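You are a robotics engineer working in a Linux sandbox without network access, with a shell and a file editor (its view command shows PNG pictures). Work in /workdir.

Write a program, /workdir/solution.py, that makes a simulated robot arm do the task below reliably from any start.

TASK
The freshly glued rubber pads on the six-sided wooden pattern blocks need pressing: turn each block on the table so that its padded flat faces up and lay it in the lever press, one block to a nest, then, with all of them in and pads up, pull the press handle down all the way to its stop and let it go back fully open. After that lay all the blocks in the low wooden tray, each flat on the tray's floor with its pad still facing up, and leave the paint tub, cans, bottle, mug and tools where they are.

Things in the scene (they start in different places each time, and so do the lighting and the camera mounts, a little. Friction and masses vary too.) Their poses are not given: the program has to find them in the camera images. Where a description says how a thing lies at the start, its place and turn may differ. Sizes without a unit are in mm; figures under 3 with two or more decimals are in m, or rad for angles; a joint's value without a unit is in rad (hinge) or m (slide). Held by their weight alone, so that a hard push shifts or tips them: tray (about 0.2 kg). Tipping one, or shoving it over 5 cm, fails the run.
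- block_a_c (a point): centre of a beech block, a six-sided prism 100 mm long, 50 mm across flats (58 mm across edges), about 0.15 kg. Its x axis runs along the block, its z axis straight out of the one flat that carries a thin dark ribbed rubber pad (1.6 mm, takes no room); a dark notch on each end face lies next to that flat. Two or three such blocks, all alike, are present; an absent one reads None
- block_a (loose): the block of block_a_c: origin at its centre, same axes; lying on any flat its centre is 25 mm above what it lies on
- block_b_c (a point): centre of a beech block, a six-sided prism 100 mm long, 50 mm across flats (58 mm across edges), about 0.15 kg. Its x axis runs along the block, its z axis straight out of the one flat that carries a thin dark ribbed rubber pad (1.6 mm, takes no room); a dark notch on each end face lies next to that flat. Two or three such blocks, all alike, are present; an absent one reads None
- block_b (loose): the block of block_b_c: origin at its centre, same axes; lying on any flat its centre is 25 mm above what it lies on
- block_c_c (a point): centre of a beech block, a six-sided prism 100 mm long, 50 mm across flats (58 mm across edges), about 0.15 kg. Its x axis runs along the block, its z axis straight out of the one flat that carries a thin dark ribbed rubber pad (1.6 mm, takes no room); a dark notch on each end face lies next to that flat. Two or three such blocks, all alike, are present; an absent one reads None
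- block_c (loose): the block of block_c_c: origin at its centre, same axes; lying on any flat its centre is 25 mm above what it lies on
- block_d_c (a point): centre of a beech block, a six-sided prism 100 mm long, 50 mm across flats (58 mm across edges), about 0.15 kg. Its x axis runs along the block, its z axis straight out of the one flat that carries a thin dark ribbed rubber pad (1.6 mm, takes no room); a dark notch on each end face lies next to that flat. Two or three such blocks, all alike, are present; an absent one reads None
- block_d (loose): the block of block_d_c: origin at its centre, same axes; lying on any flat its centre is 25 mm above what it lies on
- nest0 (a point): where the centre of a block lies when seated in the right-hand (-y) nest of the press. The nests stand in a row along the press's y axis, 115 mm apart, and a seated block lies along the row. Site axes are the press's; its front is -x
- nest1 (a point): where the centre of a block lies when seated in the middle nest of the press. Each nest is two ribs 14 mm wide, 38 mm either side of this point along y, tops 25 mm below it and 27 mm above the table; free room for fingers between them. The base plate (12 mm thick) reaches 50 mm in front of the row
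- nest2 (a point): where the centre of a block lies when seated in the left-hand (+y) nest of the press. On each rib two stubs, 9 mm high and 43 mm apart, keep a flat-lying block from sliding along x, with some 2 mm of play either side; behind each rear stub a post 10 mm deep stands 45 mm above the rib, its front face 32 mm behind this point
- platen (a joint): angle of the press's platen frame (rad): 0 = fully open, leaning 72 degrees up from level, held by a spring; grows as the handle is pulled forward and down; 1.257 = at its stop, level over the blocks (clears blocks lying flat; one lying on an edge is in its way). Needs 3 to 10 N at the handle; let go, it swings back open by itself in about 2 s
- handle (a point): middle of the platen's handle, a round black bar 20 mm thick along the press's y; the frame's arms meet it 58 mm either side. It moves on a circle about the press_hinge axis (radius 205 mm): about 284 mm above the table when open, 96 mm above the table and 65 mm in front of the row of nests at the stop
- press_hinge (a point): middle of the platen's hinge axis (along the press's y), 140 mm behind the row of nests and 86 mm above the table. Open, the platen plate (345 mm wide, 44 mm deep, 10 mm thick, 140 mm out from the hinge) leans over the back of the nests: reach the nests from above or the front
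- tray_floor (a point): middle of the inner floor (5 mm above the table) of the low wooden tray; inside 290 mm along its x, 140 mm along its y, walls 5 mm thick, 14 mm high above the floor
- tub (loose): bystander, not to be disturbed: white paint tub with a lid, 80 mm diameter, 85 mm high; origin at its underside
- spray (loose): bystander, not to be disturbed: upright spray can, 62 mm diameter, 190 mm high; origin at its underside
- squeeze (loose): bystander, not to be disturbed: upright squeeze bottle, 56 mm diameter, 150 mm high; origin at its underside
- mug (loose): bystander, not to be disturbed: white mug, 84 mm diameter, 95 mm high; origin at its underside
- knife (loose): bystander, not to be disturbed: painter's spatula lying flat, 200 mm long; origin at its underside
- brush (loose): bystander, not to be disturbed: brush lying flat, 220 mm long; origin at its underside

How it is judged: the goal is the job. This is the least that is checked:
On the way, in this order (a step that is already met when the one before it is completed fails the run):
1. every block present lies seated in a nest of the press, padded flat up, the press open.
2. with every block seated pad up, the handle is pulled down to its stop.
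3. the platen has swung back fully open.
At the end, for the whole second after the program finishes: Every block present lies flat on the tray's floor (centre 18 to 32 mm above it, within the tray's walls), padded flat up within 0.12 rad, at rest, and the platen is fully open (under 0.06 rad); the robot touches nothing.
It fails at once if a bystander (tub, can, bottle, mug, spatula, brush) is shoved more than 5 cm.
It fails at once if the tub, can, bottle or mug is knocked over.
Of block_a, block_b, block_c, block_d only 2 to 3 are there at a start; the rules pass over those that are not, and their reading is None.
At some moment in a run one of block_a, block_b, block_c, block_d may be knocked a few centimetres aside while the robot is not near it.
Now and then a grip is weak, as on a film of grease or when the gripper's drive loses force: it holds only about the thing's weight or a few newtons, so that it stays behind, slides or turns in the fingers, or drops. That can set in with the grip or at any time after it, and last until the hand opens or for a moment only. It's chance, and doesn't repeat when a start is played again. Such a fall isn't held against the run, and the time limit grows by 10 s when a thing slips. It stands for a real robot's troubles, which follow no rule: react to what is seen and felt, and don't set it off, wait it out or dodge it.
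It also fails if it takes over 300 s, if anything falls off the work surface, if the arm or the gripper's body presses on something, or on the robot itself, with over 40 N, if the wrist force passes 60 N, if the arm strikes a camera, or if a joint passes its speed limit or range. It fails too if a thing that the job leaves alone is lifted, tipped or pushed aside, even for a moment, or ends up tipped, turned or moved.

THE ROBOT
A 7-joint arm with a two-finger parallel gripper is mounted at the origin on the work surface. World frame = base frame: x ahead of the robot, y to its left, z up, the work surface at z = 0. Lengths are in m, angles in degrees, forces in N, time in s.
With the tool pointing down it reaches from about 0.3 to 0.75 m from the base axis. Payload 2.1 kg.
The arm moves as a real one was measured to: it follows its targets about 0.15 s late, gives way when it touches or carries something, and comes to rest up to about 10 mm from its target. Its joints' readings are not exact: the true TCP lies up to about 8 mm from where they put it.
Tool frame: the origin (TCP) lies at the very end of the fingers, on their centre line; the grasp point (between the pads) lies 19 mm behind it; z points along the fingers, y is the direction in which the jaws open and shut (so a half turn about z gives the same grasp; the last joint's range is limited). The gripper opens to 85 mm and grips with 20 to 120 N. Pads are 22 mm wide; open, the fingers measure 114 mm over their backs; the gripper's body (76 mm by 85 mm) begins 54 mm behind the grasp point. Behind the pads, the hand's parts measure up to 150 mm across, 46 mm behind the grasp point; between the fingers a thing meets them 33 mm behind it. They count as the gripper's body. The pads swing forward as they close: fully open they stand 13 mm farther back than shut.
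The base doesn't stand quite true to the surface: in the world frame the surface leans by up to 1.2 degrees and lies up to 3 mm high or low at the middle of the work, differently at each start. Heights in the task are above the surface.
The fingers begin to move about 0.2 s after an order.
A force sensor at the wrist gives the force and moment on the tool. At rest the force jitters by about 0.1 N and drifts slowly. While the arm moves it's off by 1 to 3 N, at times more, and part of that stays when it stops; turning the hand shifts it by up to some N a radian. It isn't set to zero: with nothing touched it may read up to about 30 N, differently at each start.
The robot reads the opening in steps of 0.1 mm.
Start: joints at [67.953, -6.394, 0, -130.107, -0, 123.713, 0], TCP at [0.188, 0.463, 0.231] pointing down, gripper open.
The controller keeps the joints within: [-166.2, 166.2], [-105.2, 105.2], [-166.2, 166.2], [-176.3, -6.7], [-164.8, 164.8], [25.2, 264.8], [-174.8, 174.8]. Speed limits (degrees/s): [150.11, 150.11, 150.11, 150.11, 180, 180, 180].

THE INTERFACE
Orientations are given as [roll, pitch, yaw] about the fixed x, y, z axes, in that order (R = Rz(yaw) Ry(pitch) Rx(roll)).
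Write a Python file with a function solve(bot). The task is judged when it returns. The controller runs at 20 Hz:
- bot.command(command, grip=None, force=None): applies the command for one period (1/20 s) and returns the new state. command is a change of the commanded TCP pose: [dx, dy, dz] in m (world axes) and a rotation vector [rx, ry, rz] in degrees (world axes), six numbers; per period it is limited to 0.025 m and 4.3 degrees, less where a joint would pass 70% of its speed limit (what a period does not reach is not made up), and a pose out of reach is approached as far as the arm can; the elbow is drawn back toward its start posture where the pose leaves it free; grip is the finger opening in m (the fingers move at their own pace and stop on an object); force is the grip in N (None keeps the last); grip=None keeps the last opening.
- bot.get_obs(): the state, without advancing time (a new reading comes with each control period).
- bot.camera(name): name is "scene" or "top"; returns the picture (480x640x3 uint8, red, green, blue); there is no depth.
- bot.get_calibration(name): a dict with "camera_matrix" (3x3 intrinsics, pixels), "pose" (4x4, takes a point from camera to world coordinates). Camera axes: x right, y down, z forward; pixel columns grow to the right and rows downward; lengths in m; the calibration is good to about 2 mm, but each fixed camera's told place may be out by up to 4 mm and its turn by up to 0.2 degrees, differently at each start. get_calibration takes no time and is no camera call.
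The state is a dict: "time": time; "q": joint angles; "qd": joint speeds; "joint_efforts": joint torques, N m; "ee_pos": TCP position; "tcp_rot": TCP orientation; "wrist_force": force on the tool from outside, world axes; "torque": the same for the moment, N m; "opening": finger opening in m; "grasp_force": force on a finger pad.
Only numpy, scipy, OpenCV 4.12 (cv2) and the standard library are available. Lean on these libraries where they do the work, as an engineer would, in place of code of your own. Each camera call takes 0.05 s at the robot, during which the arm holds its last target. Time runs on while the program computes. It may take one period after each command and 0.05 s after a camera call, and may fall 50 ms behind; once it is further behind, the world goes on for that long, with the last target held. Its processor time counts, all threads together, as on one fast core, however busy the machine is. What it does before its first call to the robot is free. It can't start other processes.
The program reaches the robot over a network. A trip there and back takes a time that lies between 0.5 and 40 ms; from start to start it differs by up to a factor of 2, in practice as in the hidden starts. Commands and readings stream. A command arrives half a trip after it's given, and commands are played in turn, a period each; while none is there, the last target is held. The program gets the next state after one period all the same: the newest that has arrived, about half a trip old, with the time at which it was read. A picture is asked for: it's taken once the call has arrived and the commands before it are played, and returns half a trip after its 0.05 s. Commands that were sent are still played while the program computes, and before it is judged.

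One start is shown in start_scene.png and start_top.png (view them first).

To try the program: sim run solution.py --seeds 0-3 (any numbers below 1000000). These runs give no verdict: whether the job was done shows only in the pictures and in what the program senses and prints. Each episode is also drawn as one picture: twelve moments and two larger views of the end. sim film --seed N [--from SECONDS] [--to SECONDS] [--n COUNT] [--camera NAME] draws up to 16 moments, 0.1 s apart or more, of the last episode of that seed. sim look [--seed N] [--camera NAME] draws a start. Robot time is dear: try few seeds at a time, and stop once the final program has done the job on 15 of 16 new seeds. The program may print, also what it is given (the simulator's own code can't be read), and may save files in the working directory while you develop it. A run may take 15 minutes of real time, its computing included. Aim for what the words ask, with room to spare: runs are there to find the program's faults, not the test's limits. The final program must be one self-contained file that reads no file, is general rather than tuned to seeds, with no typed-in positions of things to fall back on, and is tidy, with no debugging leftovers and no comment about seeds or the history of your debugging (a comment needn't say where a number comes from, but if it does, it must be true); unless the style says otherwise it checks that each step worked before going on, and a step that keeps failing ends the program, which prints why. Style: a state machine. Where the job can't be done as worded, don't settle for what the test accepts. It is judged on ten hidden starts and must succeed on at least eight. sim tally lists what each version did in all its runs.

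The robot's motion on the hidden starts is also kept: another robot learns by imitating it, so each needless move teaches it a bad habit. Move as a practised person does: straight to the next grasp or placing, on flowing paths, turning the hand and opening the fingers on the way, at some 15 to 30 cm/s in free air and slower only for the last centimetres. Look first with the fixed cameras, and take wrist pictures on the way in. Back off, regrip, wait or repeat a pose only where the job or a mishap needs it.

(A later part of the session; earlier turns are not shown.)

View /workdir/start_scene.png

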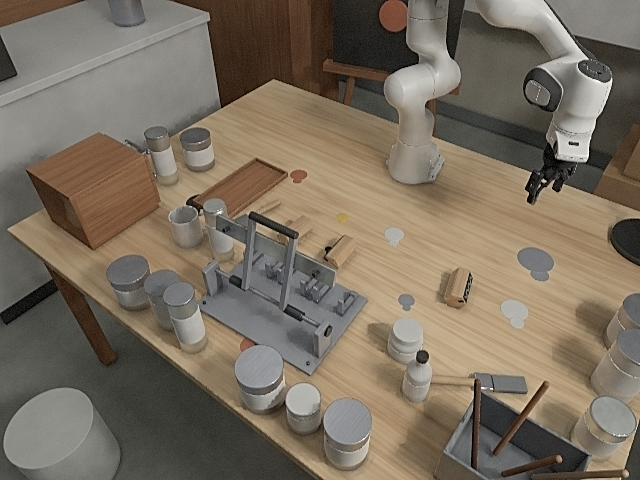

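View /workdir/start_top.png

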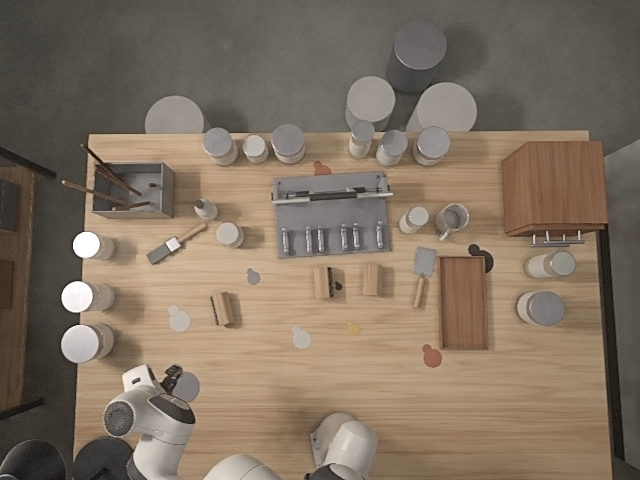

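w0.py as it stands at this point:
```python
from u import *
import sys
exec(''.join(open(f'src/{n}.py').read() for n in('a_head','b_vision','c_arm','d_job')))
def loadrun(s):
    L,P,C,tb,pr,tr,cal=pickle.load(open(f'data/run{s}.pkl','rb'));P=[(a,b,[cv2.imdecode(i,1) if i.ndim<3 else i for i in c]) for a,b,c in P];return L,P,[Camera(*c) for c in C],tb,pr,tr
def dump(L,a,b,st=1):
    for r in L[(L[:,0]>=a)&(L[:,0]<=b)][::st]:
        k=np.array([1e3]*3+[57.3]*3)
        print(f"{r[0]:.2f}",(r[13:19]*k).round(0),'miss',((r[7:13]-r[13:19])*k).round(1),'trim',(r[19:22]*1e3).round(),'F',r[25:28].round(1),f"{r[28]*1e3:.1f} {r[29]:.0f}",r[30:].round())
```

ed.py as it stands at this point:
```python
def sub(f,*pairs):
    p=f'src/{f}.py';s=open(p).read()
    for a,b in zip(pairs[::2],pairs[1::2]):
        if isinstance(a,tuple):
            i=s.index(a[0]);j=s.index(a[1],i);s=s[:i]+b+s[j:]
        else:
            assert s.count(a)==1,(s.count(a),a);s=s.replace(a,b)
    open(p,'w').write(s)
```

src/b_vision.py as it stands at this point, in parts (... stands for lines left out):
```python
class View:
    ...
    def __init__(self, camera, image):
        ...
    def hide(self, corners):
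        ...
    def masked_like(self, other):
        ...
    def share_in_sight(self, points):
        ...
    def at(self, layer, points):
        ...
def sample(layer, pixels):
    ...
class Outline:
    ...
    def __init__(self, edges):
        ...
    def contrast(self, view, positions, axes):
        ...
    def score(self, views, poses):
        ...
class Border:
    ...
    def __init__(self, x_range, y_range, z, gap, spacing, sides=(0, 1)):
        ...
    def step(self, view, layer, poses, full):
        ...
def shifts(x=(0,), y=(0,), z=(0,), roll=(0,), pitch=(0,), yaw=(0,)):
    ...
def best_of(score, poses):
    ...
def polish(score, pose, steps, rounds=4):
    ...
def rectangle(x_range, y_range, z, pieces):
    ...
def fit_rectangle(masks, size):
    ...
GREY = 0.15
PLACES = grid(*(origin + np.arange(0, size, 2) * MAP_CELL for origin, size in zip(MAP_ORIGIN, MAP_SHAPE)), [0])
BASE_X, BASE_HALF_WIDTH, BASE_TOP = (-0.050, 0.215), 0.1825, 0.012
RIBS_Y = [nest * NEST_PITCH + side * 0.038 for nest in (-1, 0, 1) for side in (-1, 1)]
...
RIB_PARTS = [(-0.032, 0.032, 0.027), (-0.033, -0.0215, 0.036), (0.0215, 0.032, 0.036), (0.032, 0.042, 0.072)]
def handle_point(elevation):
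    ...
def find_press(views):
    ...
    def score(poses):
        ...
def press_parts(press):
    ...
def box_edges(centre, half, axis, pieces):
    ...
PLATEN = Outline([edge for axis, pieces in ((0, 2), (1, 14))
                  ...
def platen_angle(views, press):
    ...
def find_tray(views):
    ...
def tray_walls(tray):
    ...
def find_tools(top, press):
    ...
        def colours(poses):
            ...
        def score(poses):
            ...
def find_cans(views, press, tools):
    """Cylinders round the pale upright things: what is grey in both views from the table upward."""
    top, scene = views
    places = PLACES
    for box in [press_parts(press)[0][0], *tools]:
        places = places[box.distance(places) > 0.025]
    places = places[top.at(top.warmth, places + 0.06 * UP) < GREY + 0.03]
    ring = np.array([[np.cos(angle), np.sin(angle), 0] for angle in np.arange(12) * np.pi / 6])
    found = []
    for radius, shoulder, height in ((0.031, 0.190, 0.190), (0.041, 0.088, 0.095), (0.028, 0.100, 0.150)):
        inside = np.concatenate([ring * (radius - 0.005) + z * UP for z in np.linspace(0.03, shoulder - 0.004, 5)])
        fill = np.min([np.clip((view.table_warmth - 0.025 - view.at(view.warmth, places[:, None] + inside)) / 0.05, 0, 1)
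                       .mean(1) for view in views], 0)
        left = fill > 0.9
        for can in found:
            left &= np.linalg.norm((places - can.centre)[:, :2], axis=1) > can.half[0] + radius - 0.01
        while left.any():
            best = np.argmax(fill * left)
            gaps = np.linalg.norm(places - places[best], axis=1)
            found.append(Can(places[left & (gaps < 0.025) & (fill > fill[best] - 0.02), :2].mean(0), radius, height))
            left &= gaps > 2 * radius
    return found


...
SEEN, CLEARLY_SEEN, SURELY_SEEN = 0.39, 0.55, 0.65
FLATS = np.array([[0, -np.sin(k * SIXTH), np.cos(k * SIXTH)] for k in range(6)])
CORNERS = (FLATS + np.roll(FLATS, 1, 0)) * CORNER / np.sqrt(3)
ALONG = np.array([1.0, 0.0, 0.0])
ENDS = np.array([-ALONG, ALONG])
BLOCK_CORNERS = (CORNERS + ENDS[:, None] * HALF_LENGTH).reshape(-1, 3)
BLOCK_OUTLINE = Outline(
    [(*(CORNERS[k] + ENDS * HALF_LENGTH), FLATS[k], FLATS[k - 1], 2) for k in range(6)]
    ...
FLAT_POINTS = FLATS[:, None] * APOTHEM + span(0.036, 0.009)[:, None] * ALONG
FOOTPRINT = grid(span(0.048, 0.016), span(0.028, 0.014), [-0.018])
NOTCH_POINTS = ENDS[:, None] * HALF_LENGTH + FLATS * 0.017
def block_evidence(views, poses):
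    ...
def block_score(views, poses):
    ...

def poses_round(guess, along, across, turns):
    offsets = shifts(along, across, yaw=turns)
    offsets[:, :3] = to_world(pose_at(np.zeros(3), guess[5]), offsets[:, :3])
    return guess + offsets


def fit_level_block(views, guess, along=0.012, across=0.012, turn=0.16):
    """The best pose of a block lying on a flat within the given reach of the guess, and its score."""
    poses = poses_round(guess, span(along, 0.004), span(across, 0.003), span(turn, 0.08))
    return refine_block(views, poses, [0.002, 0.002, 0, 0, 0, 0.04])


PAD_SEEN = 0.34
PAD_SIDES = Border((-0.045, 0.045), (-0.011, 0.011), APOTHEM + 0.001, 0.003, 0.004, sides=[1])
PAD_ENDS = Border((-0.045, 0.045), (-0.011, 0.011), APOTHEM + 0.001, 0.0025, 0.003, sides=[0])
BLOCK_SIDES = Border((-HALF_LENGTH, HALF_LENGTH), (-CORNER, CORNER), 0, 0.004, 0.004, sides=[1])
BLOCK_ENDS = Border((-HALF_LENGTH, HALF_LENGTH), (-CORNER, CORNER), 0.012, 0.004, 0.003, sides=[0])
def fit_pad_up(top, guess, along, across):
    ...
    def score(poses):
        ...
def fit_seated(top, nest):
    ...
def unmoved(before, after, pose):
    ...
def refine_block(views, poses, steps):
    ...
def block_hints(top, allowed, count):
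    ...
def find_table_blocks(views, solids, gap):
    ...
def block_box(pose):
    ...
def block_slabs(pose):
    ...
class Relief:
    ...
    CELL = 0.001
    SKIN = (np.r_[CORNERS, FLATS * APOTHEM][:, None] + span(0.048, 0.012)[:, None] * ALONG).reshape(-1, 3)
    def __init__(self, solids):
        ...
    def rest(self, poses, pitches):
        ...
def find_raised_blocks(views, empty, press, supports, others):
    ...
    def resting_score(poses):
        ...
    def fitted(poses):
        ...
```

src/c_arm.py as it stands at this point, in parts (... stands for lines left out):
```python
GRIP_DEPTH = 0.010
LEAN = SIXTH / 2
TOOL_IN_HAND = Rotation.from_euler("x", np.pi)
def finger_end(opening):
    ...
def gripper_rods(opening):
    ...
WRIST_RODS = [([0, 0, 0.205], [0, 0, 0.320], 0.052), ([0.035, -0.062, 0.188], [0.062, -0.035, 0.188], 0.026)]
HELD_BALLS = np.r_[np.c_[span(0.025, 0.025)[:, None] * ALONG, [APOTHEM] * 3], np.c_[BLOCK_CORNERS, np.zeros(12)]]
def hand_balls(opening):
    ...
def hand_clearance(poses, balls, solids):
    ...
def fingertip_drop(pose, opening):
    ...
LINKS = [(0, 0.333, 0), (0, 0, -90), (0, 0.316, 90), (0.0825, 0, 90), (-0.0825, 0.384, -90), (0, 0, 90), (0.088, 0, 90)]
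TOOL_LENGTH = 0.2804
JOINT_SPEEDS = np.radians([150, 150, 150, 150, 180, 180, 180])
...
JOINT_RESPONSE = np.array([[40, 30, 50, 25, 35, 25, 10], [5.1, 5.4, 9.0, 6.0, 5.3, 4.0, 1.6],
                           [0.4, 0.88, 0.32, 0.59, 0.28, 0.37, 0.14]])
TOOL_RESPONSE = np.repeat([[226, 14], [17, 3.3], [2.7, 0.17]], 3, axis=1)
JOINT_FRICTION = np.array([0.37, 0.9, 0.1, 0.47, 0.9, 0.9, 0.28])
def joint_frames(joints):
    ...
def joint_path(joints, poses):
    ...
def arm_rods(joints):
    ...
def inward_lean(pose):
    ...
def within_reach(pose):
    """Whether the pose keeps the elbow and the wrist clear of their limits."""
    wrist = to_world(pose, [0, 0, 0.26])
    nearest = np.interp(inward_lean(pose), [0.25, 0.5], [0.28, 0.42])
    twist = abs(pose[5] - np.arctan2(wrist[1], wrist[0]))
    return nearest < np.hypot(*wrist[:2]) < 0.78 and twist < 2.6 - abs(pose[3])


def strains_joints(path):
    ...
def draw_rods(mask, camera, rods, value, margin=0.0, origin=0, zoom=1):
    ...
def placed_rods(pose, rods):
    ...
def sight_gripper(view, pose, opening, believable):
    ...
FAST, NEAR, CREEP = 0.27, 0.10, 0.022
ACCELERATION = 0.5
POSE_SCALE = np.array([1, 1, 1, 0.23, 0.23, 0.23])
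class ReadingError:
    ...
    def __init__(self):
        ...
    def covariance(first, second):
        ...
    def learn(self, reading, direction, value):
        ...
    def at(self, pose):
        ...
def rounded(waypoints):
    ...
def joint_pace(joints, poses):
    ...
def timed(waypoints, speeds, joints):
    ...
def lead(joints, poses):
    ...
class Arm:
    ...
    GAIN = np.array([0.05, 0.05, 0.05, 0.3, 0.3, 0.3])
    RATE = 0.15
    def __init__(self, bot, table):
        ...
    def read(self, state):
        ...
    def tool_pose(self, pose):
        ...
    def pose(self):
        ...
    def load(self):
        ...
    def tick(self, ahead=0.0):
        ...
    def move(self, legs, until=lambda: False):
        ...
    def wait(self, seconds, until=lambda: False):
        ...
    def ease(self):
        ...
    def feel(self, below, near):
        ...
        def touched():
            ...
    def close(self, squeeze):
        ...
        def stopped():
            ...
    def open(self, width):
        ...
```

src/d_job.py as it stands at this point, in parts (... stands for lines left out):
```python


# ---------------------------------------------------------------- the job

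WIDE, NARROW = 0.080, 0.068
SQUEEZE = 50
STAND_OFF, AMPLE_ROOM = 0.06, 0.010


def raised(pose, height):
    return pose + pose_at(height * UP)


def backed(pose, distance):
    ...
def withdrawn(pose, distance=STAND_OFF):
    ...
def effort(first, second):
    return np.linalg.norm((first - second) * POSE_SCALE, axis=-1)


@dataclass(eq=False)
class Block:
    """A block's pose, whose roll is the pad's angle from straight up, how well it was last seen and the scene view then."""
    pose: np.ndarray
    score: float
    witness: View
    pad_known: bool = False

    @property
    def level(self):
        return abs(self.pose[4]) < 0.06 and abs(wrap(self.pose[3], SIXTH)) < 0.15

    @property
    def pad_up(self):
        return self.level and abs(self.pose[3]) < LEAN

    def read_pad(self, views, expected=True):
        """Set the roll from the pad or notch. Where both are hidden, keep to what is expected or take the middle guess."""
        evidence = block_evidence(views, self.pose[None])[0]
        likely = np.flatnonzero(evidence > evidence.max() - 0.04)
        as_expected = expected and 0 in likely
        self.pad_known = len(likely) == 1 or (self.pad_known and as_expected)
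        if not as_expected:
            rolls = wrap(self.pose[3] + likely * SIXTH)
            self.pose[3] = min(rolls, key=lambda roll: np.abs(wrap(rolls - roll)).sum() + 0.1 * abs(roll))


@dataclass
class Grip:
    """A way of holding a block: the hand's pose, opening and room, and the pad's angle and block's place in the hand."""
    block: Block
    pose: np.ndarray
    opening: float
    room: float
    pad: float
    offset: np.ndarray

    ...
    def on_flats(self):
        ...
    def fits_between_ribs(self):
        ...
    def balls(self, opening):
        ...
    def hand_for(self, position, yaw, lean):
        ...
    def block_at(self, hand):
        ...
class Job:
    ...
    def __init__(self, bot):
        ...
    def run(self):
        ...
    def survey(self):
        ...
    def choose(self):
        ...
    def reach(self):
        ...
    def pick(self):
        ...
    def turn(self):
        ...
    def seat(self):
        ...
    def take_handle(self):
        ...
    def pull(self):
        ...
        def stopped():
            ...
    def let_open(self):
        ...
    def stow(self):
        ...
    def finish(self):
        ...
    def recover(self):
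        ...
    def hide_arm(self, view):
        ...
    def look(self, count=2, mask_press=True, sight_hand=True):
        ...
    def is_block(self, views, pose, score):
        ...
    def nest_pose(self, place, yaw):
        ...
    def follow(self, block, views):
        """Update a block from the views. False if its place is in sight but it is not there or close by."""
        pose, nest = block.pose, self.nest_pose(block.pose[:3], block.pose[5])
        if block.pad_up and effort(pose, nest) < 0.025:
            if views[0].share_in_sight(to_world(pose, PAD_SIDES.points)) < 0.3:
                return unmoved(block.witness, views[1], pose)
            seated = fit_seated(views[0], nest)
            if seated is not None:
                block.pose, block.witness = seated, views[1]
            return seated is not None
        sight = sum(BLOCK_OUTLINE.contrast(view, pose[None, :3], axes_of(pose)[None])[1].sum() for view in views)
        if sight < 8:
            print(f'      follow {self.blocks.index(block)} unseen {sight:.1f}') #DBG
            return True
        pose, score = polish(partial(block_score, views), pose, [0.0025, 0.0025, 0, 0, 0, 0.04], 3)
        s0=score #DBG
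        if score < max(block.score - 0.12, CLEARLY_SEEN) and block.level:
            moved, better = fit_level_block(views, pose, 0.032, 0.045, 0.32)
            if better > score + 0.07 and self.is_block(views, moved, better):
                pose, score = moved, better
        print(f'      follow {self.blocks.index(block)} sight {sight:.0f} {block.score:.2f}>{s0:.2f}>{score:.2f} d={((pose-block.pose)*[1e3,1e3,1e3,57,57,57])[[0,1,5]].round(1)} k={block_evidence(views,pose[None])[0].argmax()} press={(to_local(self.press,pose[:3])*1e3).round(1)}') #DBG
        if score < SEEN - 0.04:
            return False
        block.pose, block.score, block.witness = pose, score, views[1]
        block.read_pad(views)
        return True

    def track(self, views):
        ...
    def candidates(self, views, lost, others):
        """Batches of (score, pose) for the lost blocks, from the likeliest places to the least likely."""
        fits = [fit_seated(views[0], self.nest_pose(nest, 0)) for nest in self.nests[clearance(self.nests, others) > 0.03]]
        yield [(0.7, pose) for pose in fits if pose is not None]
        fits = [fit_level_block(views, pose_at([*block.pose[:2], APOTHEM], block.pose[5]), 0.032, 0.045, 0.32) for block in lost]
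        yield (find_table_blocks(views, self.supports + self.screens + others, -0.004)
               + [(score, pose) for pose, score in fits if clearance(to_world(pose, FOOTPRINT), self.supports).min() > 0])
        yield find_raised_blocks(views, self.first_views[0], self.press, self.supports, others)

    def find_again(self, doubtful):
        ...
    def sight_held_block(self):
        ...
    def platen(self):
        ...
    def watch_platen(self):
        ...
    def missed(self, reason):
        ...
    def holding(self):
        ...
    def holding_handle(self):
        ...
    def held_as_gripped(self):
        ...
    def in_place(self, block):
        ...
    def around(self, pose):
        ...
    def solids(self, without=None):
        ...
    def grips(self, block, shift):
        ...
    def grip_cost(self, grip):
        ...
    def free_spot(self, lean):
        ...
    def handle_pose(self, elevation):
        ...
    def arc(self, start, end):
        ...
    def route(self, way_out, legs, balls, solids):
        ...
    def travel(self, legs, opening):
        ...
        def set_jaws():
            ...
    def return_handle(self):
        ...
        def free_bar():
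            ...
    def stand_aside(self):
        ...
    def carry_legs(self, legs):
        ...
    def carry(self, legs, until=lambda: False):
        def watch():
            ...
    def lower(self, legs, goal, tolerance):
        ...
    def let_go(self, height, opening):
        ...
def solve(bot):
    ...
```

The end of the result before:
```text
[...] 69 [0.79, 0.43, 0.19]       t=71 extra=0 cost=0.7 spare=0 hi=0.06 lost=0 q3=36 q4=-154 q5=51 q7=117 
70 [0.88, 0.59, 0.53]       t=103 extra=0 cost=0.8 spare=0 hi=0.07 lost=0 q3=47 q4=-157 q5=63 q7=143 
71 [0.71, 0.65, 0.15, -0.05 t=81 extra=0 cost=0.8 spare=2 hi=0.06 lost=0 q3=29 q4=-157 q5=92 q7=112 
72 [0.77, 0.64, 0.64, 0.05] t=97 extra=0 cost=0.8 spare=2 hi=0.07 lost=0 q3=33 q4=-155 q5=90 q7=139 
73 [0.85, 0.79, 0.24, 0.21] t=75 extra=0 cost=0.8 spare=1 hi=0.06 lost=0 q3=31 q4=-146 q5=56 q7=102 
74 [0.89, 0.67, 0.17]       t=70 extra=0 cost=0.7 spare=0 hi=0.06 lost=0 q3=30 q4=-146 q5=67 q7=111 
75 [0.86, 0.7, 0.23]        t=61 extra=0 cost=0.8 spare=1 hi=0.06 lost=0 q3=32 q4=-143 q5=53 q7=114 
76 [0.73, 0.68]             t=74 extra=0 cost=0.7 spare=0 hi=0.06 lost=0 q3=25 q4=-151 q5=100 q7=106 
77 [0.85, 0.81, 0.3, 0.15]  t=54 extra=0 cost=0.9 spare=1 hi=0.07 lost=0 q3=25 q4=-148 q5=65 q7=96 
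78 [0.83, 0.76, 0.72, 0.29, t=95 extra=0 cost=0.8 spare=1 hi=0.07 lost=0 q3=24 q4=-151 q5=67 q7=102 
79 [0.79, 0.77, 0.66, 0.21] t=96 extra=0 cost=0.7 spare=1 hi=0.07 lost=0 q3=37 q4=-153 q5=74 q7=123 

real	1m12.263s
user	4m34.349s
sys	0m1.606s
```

```bash
cd /workdir; for s in 4 32 35; do grep -E "  grip|  block" data/mock$s.txt | head -9; echo; done;  grep -E "  grip|  block" data/log32.txt | head -5
```

```text
   block [0.403 0.128 0.025] [60.  0. 10.]
   block [0.505 0.468 0.025] [-60.   0.  -4.]
   block [0.447 0.226 0.025] [-120.    0.    1.]
    grip [0.447 0.226 0.025] [-30.   0.   1.] 0.08 pad -90 cost 0.81 [0. 0. 0.] 0.0309
    grip [0.491 0.212 0.025] [-30.   0.   1.] 0.08 pad -30 cost 0.24 [0. 0. 0.] 0.038
    grip [0.403 0.128 0.025] [30.  0. 10.] 0.08 pad 30 cost 0.77 [0. 0. 0.] 0.04
    grip [0.505 0.468 0.025] [30.  0. -4.] 0.08 pad -90 cost 2.16 [0. 0. 0.] 0.04
    grip [0.494 0.393 0.025] [-30.   0.   8.] 0.08 pad -30 cost 0.24 [0. 0. 0.] 0.04
    grip [ 0.605 -0.019  0.042] [  0.   0. -94.] 0.08 pad 0 cost -0.25 [0.   0.   0.01] 0.0191

   block [0.507 0.465 0.025] [-60.   0.   1.]
   block [0.479 0.057 0.025] [-120.    0.   -8.]
    grip [0.479 0.057 0.025] [-30.   0.  -8.] 0.08 pad -90 cost 0.93 [0. 0. 0.] 0.04
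    grip [0.464 0.043 0.025] [-30.   0.  -8.] 0.08 pad -30 cost 0.24 [0. 0. 0.] 0.04
    grip [0.507 0.465 0.025] [30.  0.  1.] 0.08 pad -90 cost 2.05 [0. 0. 0.] 0.0312
    grip [0.481 0.42  0.025] [-30.   0.  11.] 0.08 pad -30 cost 0.24 [0. 0. 0.] 0.04
    grip [0.622 0.067 0.042] [  0.   0. -90.] 0.08 pad 0 cost -0.29 [0.   0.   0.01] 0.019
    grip [0.622 0.182 0.042] [  0.   0. -90.] 0.08 pad 0 cost -0.03 [0.   0.   0.01] 0.019

   block [ 0.4   -0.168  0.025] [60.  0. -1.]
   block [0.448 0.311 0.025] [-120.    0.   -2.]
    grip [0.448 0.311 0.025] [-30.   0.  -2.] 0.08 pad -90 cost 0.78 [0. 0. 0.] 0.04
    grip [0.448 0.282 0.025] [-30.   0.   4.] 0.08 pad -30 cost 0.24 [0. 0. 0.] 0.04
    grip [ 0.4   -0.168  0.025] [30.  0. -1.] 0.068 pad 30 cost 1.99 [0. 0. 0.] 0.0057
    grip [ 0.59  -0.106  0.042] [  0.   0. -86.] 0.08 pad 0 cost -0.26 [0.   0.   0.01] 0.0189
    grip [0.574 0.123 0.042] [  0.   0. -86.] 0.08 pad 0 cost -0.01 [0.   0.   0.01] 0.0189

       block [0.505 0.466 0.025] [-60.   0.   2.]
       block [0.48  0.057 0.025] [-120.    0.   -7.]
        grip [0.505 0.466 0.025] [-30.   0.   2.] 0.08 pad -30 cost 0.78
        grip [0.48  0.059 0.025] [-30.   0. -11.] 0.08 pad -90 cost 0.75
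        grip [0.449 0.06  0.025] [-30.   0. -13.] 0.08 pad -90 cost 0.24
```

```bash
cd /workdir; grep -E "seat q" data/log32.txt data/log4.txt | head -4; for s in {2..16} 18 {29..36}; do echo "$s: $(grep '  block \[' data/log$s.txt | sed 's/.*block \[ *\([0-9.]*\) *\([-0-9.]*\).*\] \[ *\([-0-9]*\).*/\1,\2:\3/' | tr '\n' ' ') => $(grep -E '  grip|seat q' data/log$s.txt | sed 's/.*pad \([-0-9]*\).*/\1/; s/.*seat q.*/|/' | tr '\n' ' ')"; done
```

```text
data/log32.txt:      6.67 seat q=[ 57.  63. -12. -55. -10.  95.  50.] trim=[ 1.  3.  4. -5. -5. -5.]
data/log32.txt:     32.15 seat q=[  30.   21.  -12. -132.  -31.  133.   54.] trim=[ 2.  2.  5.  1. -3.  1.]
data/log4.txt:     12.58 seat q=[  48.   33.  -13. -109.  -18.  121.   51.] trim=[-0. -2.  4.  2. -5.  2.]
data/log4.txt:     24.09 seat q=[  -0.   13.    6. -144.   51.  142.  -50.] trim=[ 0.  0.  5.  2. -1. -2.]
2: 0.41,0.247:60 0.429,0.36:-120 0.454,-0.088:120  => -90 -30 | 30 | 90 90 30 | 0 0 0 
3: 0.431,0.206:-60 0.379,0.406:-120  => -90 -30 | -30 | 0 0 30 0 
4: 0.402,0.127:60 0.506,0.468:-60 0.446,0.226:-120  => -90 -30 | 30 | -90 -30 | 0 0 0 
5: 0.412,0.408:-60 0.408,0.104:-180  => -30 | 150 90 30 | 0 0 
6: 0.402,0.245:-60 0.505,0.425:-120 0.423,0.124:-180  => -30 | 150 90 30 | -90 -90 -30 | -30 -30 | -30 | 0 0 0 
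7: 0.428,0.042:60 0.455,0.209:-120  => -90 -30 | 30 | 0 0 
8: 0.513,0.411:60 0.443,-0.138:-60  => 30 | -30 | -30 -30 | 0 0 
9: 0.474,0.401:-60 0.458,-0.023:-120  => -30 | -90 -30 | 0 0 0 
10: 0.403,0.442:-180 0.451,0.191:-120 0.446,-0.127:-60  => -150 -90 -30 | -90 -90 -30 | -30 | 0 0 0 
11: 0.469,0.057:-60 0.42,0.388:-180  => 150 90 30 | -30 | 0 0 
12: 0.433,0.113:60 0.388,0.404:-180  => 150 90 30 | 90 30 | 0 0 
13: 0.414,0.031:-60 0.391,0.39:-120  => -90 -30 | -30 | 0 0 
14: 0.436,-0.061:-60 0.34,0.291:-180 0.452,0.071:-180  => 150 90 30 | -150 -30 | -30 | -30 | 0 0 0 
15: 0.396,0.388:60 0.438,0.088:-180 0.411,-0.102:120  => 30 | -150 -90 -30 | 90 30 150 -150 -90 -30 | -30 | 0 0 0 
16: 0.446,0.417:-60 0.407,0.286:-180 0.428,-0.133:60  => -30 | 150 90 30 | 30 | 0 0 0 
18: 0.43,0.437:-60 0.439,0.246:60 0.455,0.107:-180  => -30 | 30 | -150 -90 -30 | 0 0 0 
29: 0.422,0.078:60 0.486,-0.111:-60 0.483,0.462:-120  => -90 -30 | 30 | -30 | 0 0 0 
30: 0.398,0.272:60 0.504,0.383:-120 0.467,-0.052:-180  => 30 | -150 -90 -30 | -90 -30 | 0 0 0 
31: 0.488,0.11:60 0.433,-0.056:-180  => 30 | -150 -90 -30 | 0 0 
32: 0.505,0.466:-60 0.48,0.057:-120  => -30 | -90 -90 -30 | 0 0 
33: 0.446,0.105:-60 0.421,-0.092:-180  => -30 | 150 90 30 | 0 0 
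34: 0.428,0.039:60 0.43,0.204:-120 0.438,-0.111:-60  => -90 -30 | 30 | -30 | 0 0 0 
35: 0.4,-0.17:60 0.45,0.312:-120  => -90 -30 | 30 | 0 0 
36: 0.418,0.038:60 0.439,0.277:-180  => -150 -30 | 30 | 0 0
```

```bash
cd /workdir; python3 -c "
from w0 import *
L=loadrun('32')[0];print(L[:,33].max())"; cat > build.sh <<'E'
cat src/[a-d]_*.py | grep -v '#DBG' | sed 's/#KEEP //' | python3 -c "
import sys,re;print(re.sub(r'\n{4,}','\n\n\n',sys.stdin.read()).rstrip())" > solution.py
E
bash build.sh; wc solution.py; awk 'length>120{print FILENAME":"FNR": "$0}' solution.py; python3 -m pyflakes solution.py; python3 - <<'E'
import re,ast,collections
s=open('/workdir/solution.py').read();c=collections.Counter(re.findall(r'[A-Za-z_]\w*',s))
for n in ast.walk(ast.parse(s)):
    nm=getattr(n,'name',None) or (n.id if isinstance(n,ast.Name) and isinstance(n.ctx,ast.Store) else n.attr if isinstance(n,ast.Attribute) and isinstance(n.ctx,ast.Store) else None)
    if nm and c[nm]==1: print('unused',nm)
    if isinstance(n,ast.FunctionDef):
        ld={x.id for x in ast.walk(n) if isinstance(x,ast.Name) and isinstance(x.ctx,ast.Load)}
        st={x.id for x in ast.walk(n) if isinstance(x,ast.Name) and isinstance(x.ctx,ast.Store)}|{a.arg for a in n.args.args}
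        if st-ld-{'_'}: print(n.name,st-ld-{'_'})
E
```

```text
-30.015692372815163
 1650  9828 82995 solution.py
solution.py:264:         self.points = np.concatenate([np.concatenate(points) + side * gap * np.concatenate(normals) for side in (-1, 1)])
solution.py:309:                 found.append((misfit, pose_at(np.r_[cell_to_place(centre), 0], wrap(np.radians(angle + 90 * turn), np.pi))))
solution.py:365:     return [(*(centre + (a * first + b * second + end * along) * half for end in (-1, 1)), a * first, b * second, pieces)
solution.py:442:         fill = np.min([np.clip((view.table_warmth - 0.025 - view.at(view.warmth, places[:, None] + inside)) / 0.05, 0, 1)
solution.py:528:                 + 0.2 * BLOCK_SIDES.step(top, top.warmth, poses, -0.2) + 0.2 * BLOCK_ENDS.step(top, top.warmth, poses, -0.2))
solution.py:600:     return [Box(turned, [0, 0, 0], [HALF_LENGTH, CORNER / 2, APOTHEM]) for turned in pose + shifts(roll=span(SIXTH, SIXTH))]
solution.py:658:             row = poses_round(pose_at(to_world(press, [0, y, 0]), press[5] - np.pi / 2), span(0.036, 0.003), span(0.006, 0.003), [0])
solution.py:789:         cv2.line(mask, start, end, value, max(round(2 * (rod[2] + margin) * zoom * camera.matrix[0, 0] / depth), 1), shift=4)
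solution.py:811:     draw_rods(used, camera, placed_rods(pose, [([0, 0, 0.16], [0, 0, 0.2], 0.05)] + WRIST_RODS), 0, 0.006, centre - half)
solution.py:906:     twist = ndimage.gaussian_filter1d((jacobians @ np.linalg.solve(stiffness, torque))[..., 0], 1.0, axis=0, mode="constant")
solution.py:949:         step, swing = (change * limit / max(np.linalg.norm(change), limit) for change, limit in ((step, 0.024), (swing, 4.2)))
solution.py:1034:     """A block's pose, whose roll is the pad's angle from straight up, how well it was last seen and the scene view then."""
solution.py:1049:         """Set the roll from the pad or notch. Where both are hidden, keep to what is expected or take the middle guess."""
solution.py:1061:     """A way of holding a block: the hand's pose, opening and room, and the pad's angle and block's place in the hand."""
solution.py:1136:         self.blocks = [Block(pose, score, views[1]) for (score, pose), least in zip(found, (0.35, 0.35, 0.45)) if score > least]
solution.py:1153:                 grips += [grip for shift in (-0.034, -0.023, -0.011, 0.011, 0.023, 0.034) for grip in self.grips(block, shift)]
solution.py:1179:             legs = [(raised(np.r_[grip.pose[:3], (grip.pose + arm.pose)[3:] / 2], 0.012), FAST), (backed(grip.pose, 0.008), FAST)]
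solution.py:1204:         lean = min((-LEAN, 0, LEAN), key=lambda lean: 10 * abs(wrap(grip.pad + lean, SIXTH)) + abs(wrap(grip.pad + lean)))
solution.py:1353:         return pose_at(self.nests[cdist([place], self.nests).argmin()], yaw + wrap(self.press[5] + np.pi / 2 - yaw, np.pi))
solution.py:1387:         fits = [fit_seated(views[0], self.nest_pose(nest, 0)) for nest in self.nests[clearance(self.nests, others) > 0.03]]
solution.py:1389:         fits = [fit_level_block(views, pose_at([*block.pose[:2], APOTHEM], block.pose[5]), 0.032, 0.045, 0.32) for block in lost]
solution.py:1391:                + [(score, pose) for pose, score in fits if clearance(to_world(pose, FOOTPRINT), self.supports).min() > 0])
solution.py:1496:         """The way to the grip, in metres, with penalties for added regrips, tight room, wrist twist and past failures."""
solution.py:1550:         for lift, inward, shares in product((0.02, 0.045, 0.07, 0.1, 0.14, 0.2), (0, 0.05, 0.1), ((0.15, 0.8), (0.02, 0.98))):
solution.py:1561:             wanted = np.min([room[end] - 0.003 + 0.4 * np.linalg.norm((poses - poses[end])[:, :2], axis=1) for end in (0, -1)], 0)
solution.py:1584:         """Follow the arc up and let go. Should the bar have slid in the fingers, the jaws part so as not to strain it."""
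find_cans {'scene'}
unused numpy
```

```bash
cd /workdir; python3 -c "
from w0 import *
np.set_printoptions(linewidth=250,suppress=True)
L=loadrun('32')[0];t=L[L[:,33].argmax(),0];dump(L,t-1.2,t+2,4)
print([round(loadrun(s)[0][:,33].max()) for s in range(2,37)])"
```

```text
3.26 [488. 493.  84. -29.   0.   5.] miss [ 0.9  1.3  0.8  0.3 -0.2 -0.1] trim [-1. -0. -4.] F [ 2.1 -1.6  4.2] 80.1 0 [ 58.  60. -11. -53. -11.  91.  48.]
3.46 [496. 493.  81. -30.   0.   3.] miss [ 1.2  2.3 -0.7  0.5 -0.4  0.1] trim [-1.  1. -4.] F [ 2.3 -1.6  5.9] 80.1 0 [ 57.  67. -11. -41. -10.  85.  48.]
3.66 [501. 493.  75. -30.   0.   3.] miss [ 0.5  2.4  2.9  0.1 -0.3  0.1] trim [-0.  2. -4.] F [ 2.4 -1.2  4.8] 80.1 0 [ 56.  71. -11. -33.  -9.  82.  48.]
3.86 [502. 495.  75. -30.  -0.   3.] miss [ 1.3  1.   2.7 -0.   0.1 -0.3] trim [ 0.  3. -2.] F [ 2.6 -1.6  5.3] 80.1 0 [ 56.  73. -12. -31.  -9.  81.  48.]
4.06 [502. 494.  77. -30.  -0.   2.] miss [ 1.1  1.4  0.  -0.   0.2 -0.2] trim [ 1.  4. -1.] F [ 2.5 -1.6  5.3] 80.1 0 [ 56.  73. -12. -30.  -9.  80.  48.]
4.37 [503. 495.  77. -30.  -0.   2.] miss [ 0.8  1.2 -0.2 -0.1  0.2 -0.1] trim [ 2.  5. -1.] F [ 2.4 -1.7  5.2] 80.1 0 [ 56.  73. -12. -30.  -9.  80.  48.]
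4.57 [503. 494.  75. -30.  -0.   2.] miss [ 1.   0.3 -0.5  0.1  0.3 -0.2] trim [ 2.  5. -1.] F [ 2.4 -1.5  5.2] 80.1 0 [ 56.  73. -12. -30.  -9.  81.  48.]
4.77 [504. 494.  64. -30.  -0.   3.] miss [-0.5 -3.   4.9  0.   0.4 -0.6] trim [ 2.  5. -0.] F [ 2.7 -1.5  4.7] 80.1 0 [ 56.  73. -12. -33.  -9.  83.  48.]
4.97 [506. 490.  60. -30.  -0.   3.] miss [-2.7 -3.1  2.9 -0.1  0.4 -0.4] trim [1. 3. 3.] F [ 2.5 -1.5  4.8] 80.1 0 [ 56.  71. -12. -36.  -9.  85.  48.]
5.17 [508. 483.  56. -30.  -0.   2.] miss [-4.2 -1.5 -2.9 -0.2  0.2 -0. ] trim [-1.  1.  3.] F [ 2.5 -1.4  5.5] 80.1 0 [ 56.  68. -12. -42.  -9.  88.  49.]
5.37 [506. 474.  44. -30.   0.   2.] miss [-1.9  1.  -0.9  0.  -0.2  0.2] trim [-3.  1.  2.] F [ 2.4 -2.3  4.4] 80.1 0 [ 57.  66. -12. -47.  -9.  91.  49.]
5.57 [502. 471.  37. -30.   0.   2.] miss [ 1.8  1.2  1.1 -0.  -0.4  0.2] trim [-3.  2.  2.] F [ 2.4 -1.2  4.9] 80.1 0 [ 57.  65. -12. -51.  -9.  93.  49.]
5.77 [501. 469.  35. -30.   0.   2.] miss [ 2.7  1.4 -0.3 -0.2 -0.4  0.2] trim [-2.  2.  2.] F [ 2.8 -1.9  5.6] 80.1 0 [ 57.  64. -12. -53.  -9.  94.  49.]
5.97 [502. 466.  31. -30.   0.   2.] miss [ 2.3  1.5 -0.4 -0.1 -0.3  0.1] trim [-0.  3.  2.] F [ 2.7 -1.5  5.4] 80.1 0 [ 57.  64. -12. -54.  -9.  95.  49.]
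6.17 [502. 465.  28. -30.   0.   2.] miss [ 2.2  1.  -0.7 -0.  -0.1 -0. ] trim [1. 4. 2.] F [ 1.6 -1.7 10.3] 80.1 2 [ 57.  64. -12. -55.  -9.  95.  50.]
6.37 [502. 466.  28. -30.   0.   2.] miss [-0.1 -0.6  2.1 -0.  -0.1 -0.1] trim [1. 4. 3.] F [ 2.6 -1.4  5.3] 80.1 0 [ 57.  64. -12. -55.  -9.  95.  50.]
[-80, -83, -75, -77, -30, -80, -80, -76, -71, -81, -87, -69, -80, -83, -75, -70, -86, -75, -81, -69, -75, -95, -80, -80, -78, -73, -88, -54, -58, -74, -30, -73, -75, -86, -78]
```

```bash
cd /workdir; python3 - <<'E'
from ed import sub
sub('b_vision',
'''        self.points = np.concatenate([np.concatenate(points) + side * gap * np.concatenate(normals) for side in (-1, 1)])''',
'''        points, normals = np.concatenate(points), np.concatenate(normals)
        self.points = np.r_[points - gap * normals, points + gap * normals]''',
'''                found.append((misfit, pose_at(np.r_[cell_to_place(centre), 0], wrap(np.radians(angle + 90 * turn), np.pi))))''',
'''                yaw = wrap(np.radians(angle + 90 * turn), np.pi)
                found.append((misfit, pose_at(np.r_[cell_to_place(centre), 0], yaw)))''',
'''for end in (-1, 1)), a * first, b * second, pieces)
            for a, b''','''for end in (-1, 1)),
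             a * first, b * second, pieces) for a, b''',
'''    top, scene = views
    places = PLACES
''','''    top, places = views[0], PLACES
''',
('        fill = np.min(','        left = fill'),'''        greyness = [view.table_warmth - 0.025 - view.at(view.warmth, places[:, None] + inside) for view in views]
        fill = np.clip(np.array(greyness) / 0.05, 0, 1).mean(-1).min(0)
''',
'''poses, -0.2) + 0.2 * BLOCK_ENDS''','''poses, -0.2)
                + 0.2 * BLOCK_ENDS''',
'''APOTHEM]) for turned in''','''APOTHEM])
            for turned in''',
'''            row = poses_round(pose_at(to_world(press, [0, y, 0]), press[5] - np.pi / 2), span(0.036''','''            in_line = pose_at(to_world(press, [0, y, 0]), press[5] - np.pi / 2)
            row = poses_round(in_line, span(0.036''')
sub('c_arm','< 0.78 and','< 0.775 and',
'''        cv2.line(mask, start, end, value, max(round(2 * (rod[2] + margin) * zoom * camera.matrix[0, 0] / depth), 1), shift=4)''',
'''        thickness = round(2 * (rod[2] + margin) * zoom * camera.matrix[0, 0] / depth)
        cv2.line(mask, start, end, value, max(thickness, 1), shift=4)''',
'''    draw_rods(used, camera, placed_rods(pose, [([0, 0, 0.16], [0, 0, 0.2], 0.05)] + WRIST_RODS), 0''','''    flange = ([0, 0, 0.16], [0, 0, 0.2], 0.05)
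    draw_rods(used, camera, placed_rods(pose, [flange] + WRIST_RODS), 0''',
'''    twist = ndimage.gaussian_filter1d((jacobians @ np.linalg.solve(stiffness, torque))[..., 0], 1.0''','''    twist = (jacobians @ np.linalg.solve(stiffness, torque))[..., 0]
    twist = ndimage.gaussian_filter1d(twist, 1.0''',
''', limit) for change, limit''',''', limit)
                       for change, limit''')
sub('d_job',
'''    """A block's pose, whose roll is the pad's angle from straight up, how well it was last seen and the scene view then."""
    pose: np.ndarray
    score: float
    witness: View
''','''    pose: np.ndarray  # its roll is the pad's angle from straight up
    score: float      # how well it was last seen; zero while it is lost
    witness: View     # the scene view at that time
''',
"Where both are hidden, keep to what is expected or take the middle guess.","If both are hidden, keep what is expected or take the middle guess.",
'''    """A way of holding a block: the hand's pose, opening and room, and the pad's angle and block's place in the hand."""
    block: Block
    pose: np.ndarray
    opening: float
    room: float
    pad: float
    offset: np.ndarray
''','''    block: Block
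    pose: np.ndarray    # of the hand as it closes
    opening: float      # of the jaws on the way in
    room: float         # the hand's least clearance on the way in
    pad: float          # the pad's angle in the hand's frame
    offset: np.ndarray  # the block's centre in the hand's frame
''',
'''        self.blocks = [Block(pose, score, views[1]) for (score, pose), least in zip(found, (0.35, 0.35, 0.45)) if score > least]''',
'''        # Two blocks are sure to be there; a third needs better evidence.
        self.blocks = [Block(pose, score, views[1])
                       for (score, pose), least in zip(found, (0.35, 0.35, 0.44)) if score > least]''',
'(-0.034, -0.023, -0.011, 0.011, 0.023, 0.034) for grip','OFF_CENTRE for grip',
'SQUEEZE = 50\n','SQUEEZE = 50\nOFF_CENTRE = (-0.034, -0.023, -0.011, 0.011, 0.023, 0.034)\n',
'''            legs = [(raised(np.r_[grip.pose[:3], (grip.pose + arm.pose)[3:] / 2], 0.012), FAST)''','''            half_leaned = np.r_[grip.pose[:3], (grip.pose + arm.pose)[3:] / 2]
            legs = [(raised(half_leaned, 0.012), FAST)''',
'''LEAN), key=lambda lean: 10''','''LEAN),
                   key=lambda lean: 10''',
'''        return pose_at(self.nests[cdist([place], self.nests).argmin()], yaw''','''        nearest = self.nests[cdist([place], self.nests).argmin()]
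        return pose_at(nearest, yaw''',
('        fits = [fit_seated(','        yield find_raised'),'''        free = self.nests[clearance(self.nests, others) > 0.03]
        seated = [fit_seated(views[0], self.nest_pose(nest, 0)) for nest in free]
        yield [(1.0, pose) for pose in seated if pose is not None]
        on_table = find_table_blocks(views, self.supports + self.screens + others, -0.004)
        for block in lost:
            pose, score = fit_level_block(views, pose_at([*block.pose[:2], APOTHEM], block.pose[5]))
            if clearance(to_world(pose, FOOTPRINT), self.supports).min() > 0:
                on_table.append((score, pose))
        yield on_table
''','fit_level_block(views, pose, 0.032, 0.045, 0.32)','fit_level_block(views, pose)',
"in metres, with penalties for added regrips, tight room, wrist twist and past failures","in metres, plus penalties for regrips, tight room, wrist twist and past failures",
'''        for lift, inward, shares in product((0.02, 0.045, 0.07, 0.1, 0.14, 0.2), ''','''        lifts = (0.02, 0.045, 0.07, 0.1, 0.14, 0.2)
        for lift, inward, shares in product(lifts, ''',
''' axis=1) for end in (0, -1)], 0)''',''' axis=1)
                             for end in (0, -1)], 0)''',
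"Should the bar have slid in the fingers, the jaws part so as not to strain it.","If the bar has slid in the fingers, the jaws part so as not to strain it.")
sub('b_vision','along=0.012, across=0.012, turn=0.16','along=0.032, across=0.045, turn=0.32')
E
bash build.sh; awk 'length>120' solution.py; grep -n "#" solution.py | grep -v -- "-----"; grep -n "print(" solution.py; sim run solution.py --seeds 100-107 | cut -c1-200
```

```text
49:# A pose is [x, y, z, roll, pitch, yaw].
163:    # Wood grain fixes a match only across the grain, so each match is weighted by direction.
322:# Front, back and top of a rib, of its two stubs and of its post.
587:    # The table's grain, which runs along y, resembles a block lying that way, so such a fit counts for less.
660:            # The stubs tend to line a block up with the row, so those poses are searched more finely.
668:# The hand's frame has its origin at the centre of a held block, x along that block, y along the
669:# jaws' travel and z back toward the wrist. Its roll is the hand's lean.
726:# Offset, length and twist (degrees) before each joint, and the tool's length beyond the last one.
730:# The arm's response to its targets, as stiffness, damping and inertia: per joint, and at the tool.
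1043:    pose: np.ndarray  # its roll is the pad's angle from straight up
1044:    score: float      # how well it was last seen; zero while it is lost
1045:    witness: View     # the scene view at that time
1070:    pose: np.ndarray    # of the hand as it closes
1071:    opening: float      # of the jaws on the way in
1072:    room: float         # the hand's least clearance on the way in
1073:    pad: float          # the pad's angle in the hand's frame
1074:    offset: np.ndarray  # the block's centre in the hand's frame
1143:        # Two blocks are sure to be there; a third needs better evidence.
1553:        depth = np.interp(elevation, [HANDLE_SHUT, HANDLE_OPEN], [0.021, 0.015])  # the bar rolls along the pads
1114:                print(f"{self.arm.state['time']:.1f} s, {state.__name__}: {mishap}")
1305:        print(f"Done: {len(self.blocks)} blocks pressed and lying pad up in the tray.")
1668:        print(f"Stopped: {failure}")
seed 100: ran (64.43 s, 0.98 s of it while the program computed)
  peaks (forces smoothed over 0.04 s; joint_speed as a share of its limit): {'wrist_N': 22.57, 'joint_speed': 0.5}
  printed:
    Done: 2 blocks pressed and lying pad up in the tray.
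seed 101: ran (59.35 s, 0.89 s of it while the program computed)
  peaks (forces smoothed over 0.04 s; joint_speed as a share of its limit): {'wrist_N': 21.83, 'joint_speed': 0.49}
  printed:
    Done: 2 blocks pressed and lying pad up in the tray.
seed 102: ran (94.34 s, 1.11 s of it while the program computed)
  peaks (forces smoothed over 0.04 s; joint_speed as a share of its limit): {'wrist_N': 24.73, 'joint_speed': 0.51}
  printed:
    Done: 3 blocks pressed and lying pad up in the tray.
seed 103: ran (136.12 s, 7.1 s of it while the program computed)
  peaks (forces smoothed over 0.04 s; joint_speed as a share of its limit): {'wrist_N': 26.16, 'joint_speed': 0.5}
  printed:
    58.5 s, seat: the block did not come to rest at the height it should
    61.0 s, turn: a block is not where it was
    78.3 s, seat: a block is not where it was
    Done: 2 blocks pressed and lying pad up in the tray.
seed 104: ran (84.81 s, 1.0 s of it while the program computed)
  peaks (forces smoothed over 0.04 s; joint_speed as a share of its limit): {'wrist_N': 22.84, 'joint_speed': 0.51}
  printed:
    Done: 3 blocks pressed and lying pad up in the tray.
seed 105: ran (68.38 s, 0.8 s of it while the program computed)
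  peaks (forces smoothed over 0.04 s; joint_speed as a share of its limit): {'wrist_N': 20.9, 'joint_speed': 0.46}
  printed:
    49.6 s, let_open: the platen is not fully open
    53.8 s, recover: the platen is not fully open
    56.5 s, recover: the platen is not fully open
    59.1 s, recover: the platen is not fully open
    61.8 s, recover: the platen is not fully open
    64.4 s, recover: the platen is not fully open
    67.1 s, recover: the platen is not fully open
    Stopped: recover keeps failing: the platen is not fully open
seed 106: ran (65.96 s, 0.96 s of it while the program computed)
  peaks (forces smoothed over 0.04 s; joint_speed as a share of its limit): {'wrist_N': 23.76, 'joint_speed': 0.53}
  printed:
    Done: 2 blocks pressed and lying pad up in the tray.
seed 107: ran (71.67 s, 0.99 s of it while the program computed)
  peaks (forces smoothed over 0.04 s; joint_speed as a share of its limit): {'wrist_N': 21.65, 'joint_speed': 0.53}
  printed:
    Done: 2 blocks pressed and lying pad up in the tray.
seed 100 drawn, picture: /workdir/pics/film_135_100.png
seed 101 drawn, picture: /workdir/pics/film_135_101.png
seed 102 drawn, picture: /workdir/pics/film_135_102.png
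seed 103 drawn, picture: /workdir/pics/film_135_103.png
seed 104 drawn, picture: /workdir/pics/film_135_104.png
seed 105 drawn, picture: /workdir/pics/film_135_105.png
seed 106 drawn, picture: /workdir/pics/film_135_106.png
seed 107 drawn, picture: /workdir/pics/film_135_107.png
8 run
```

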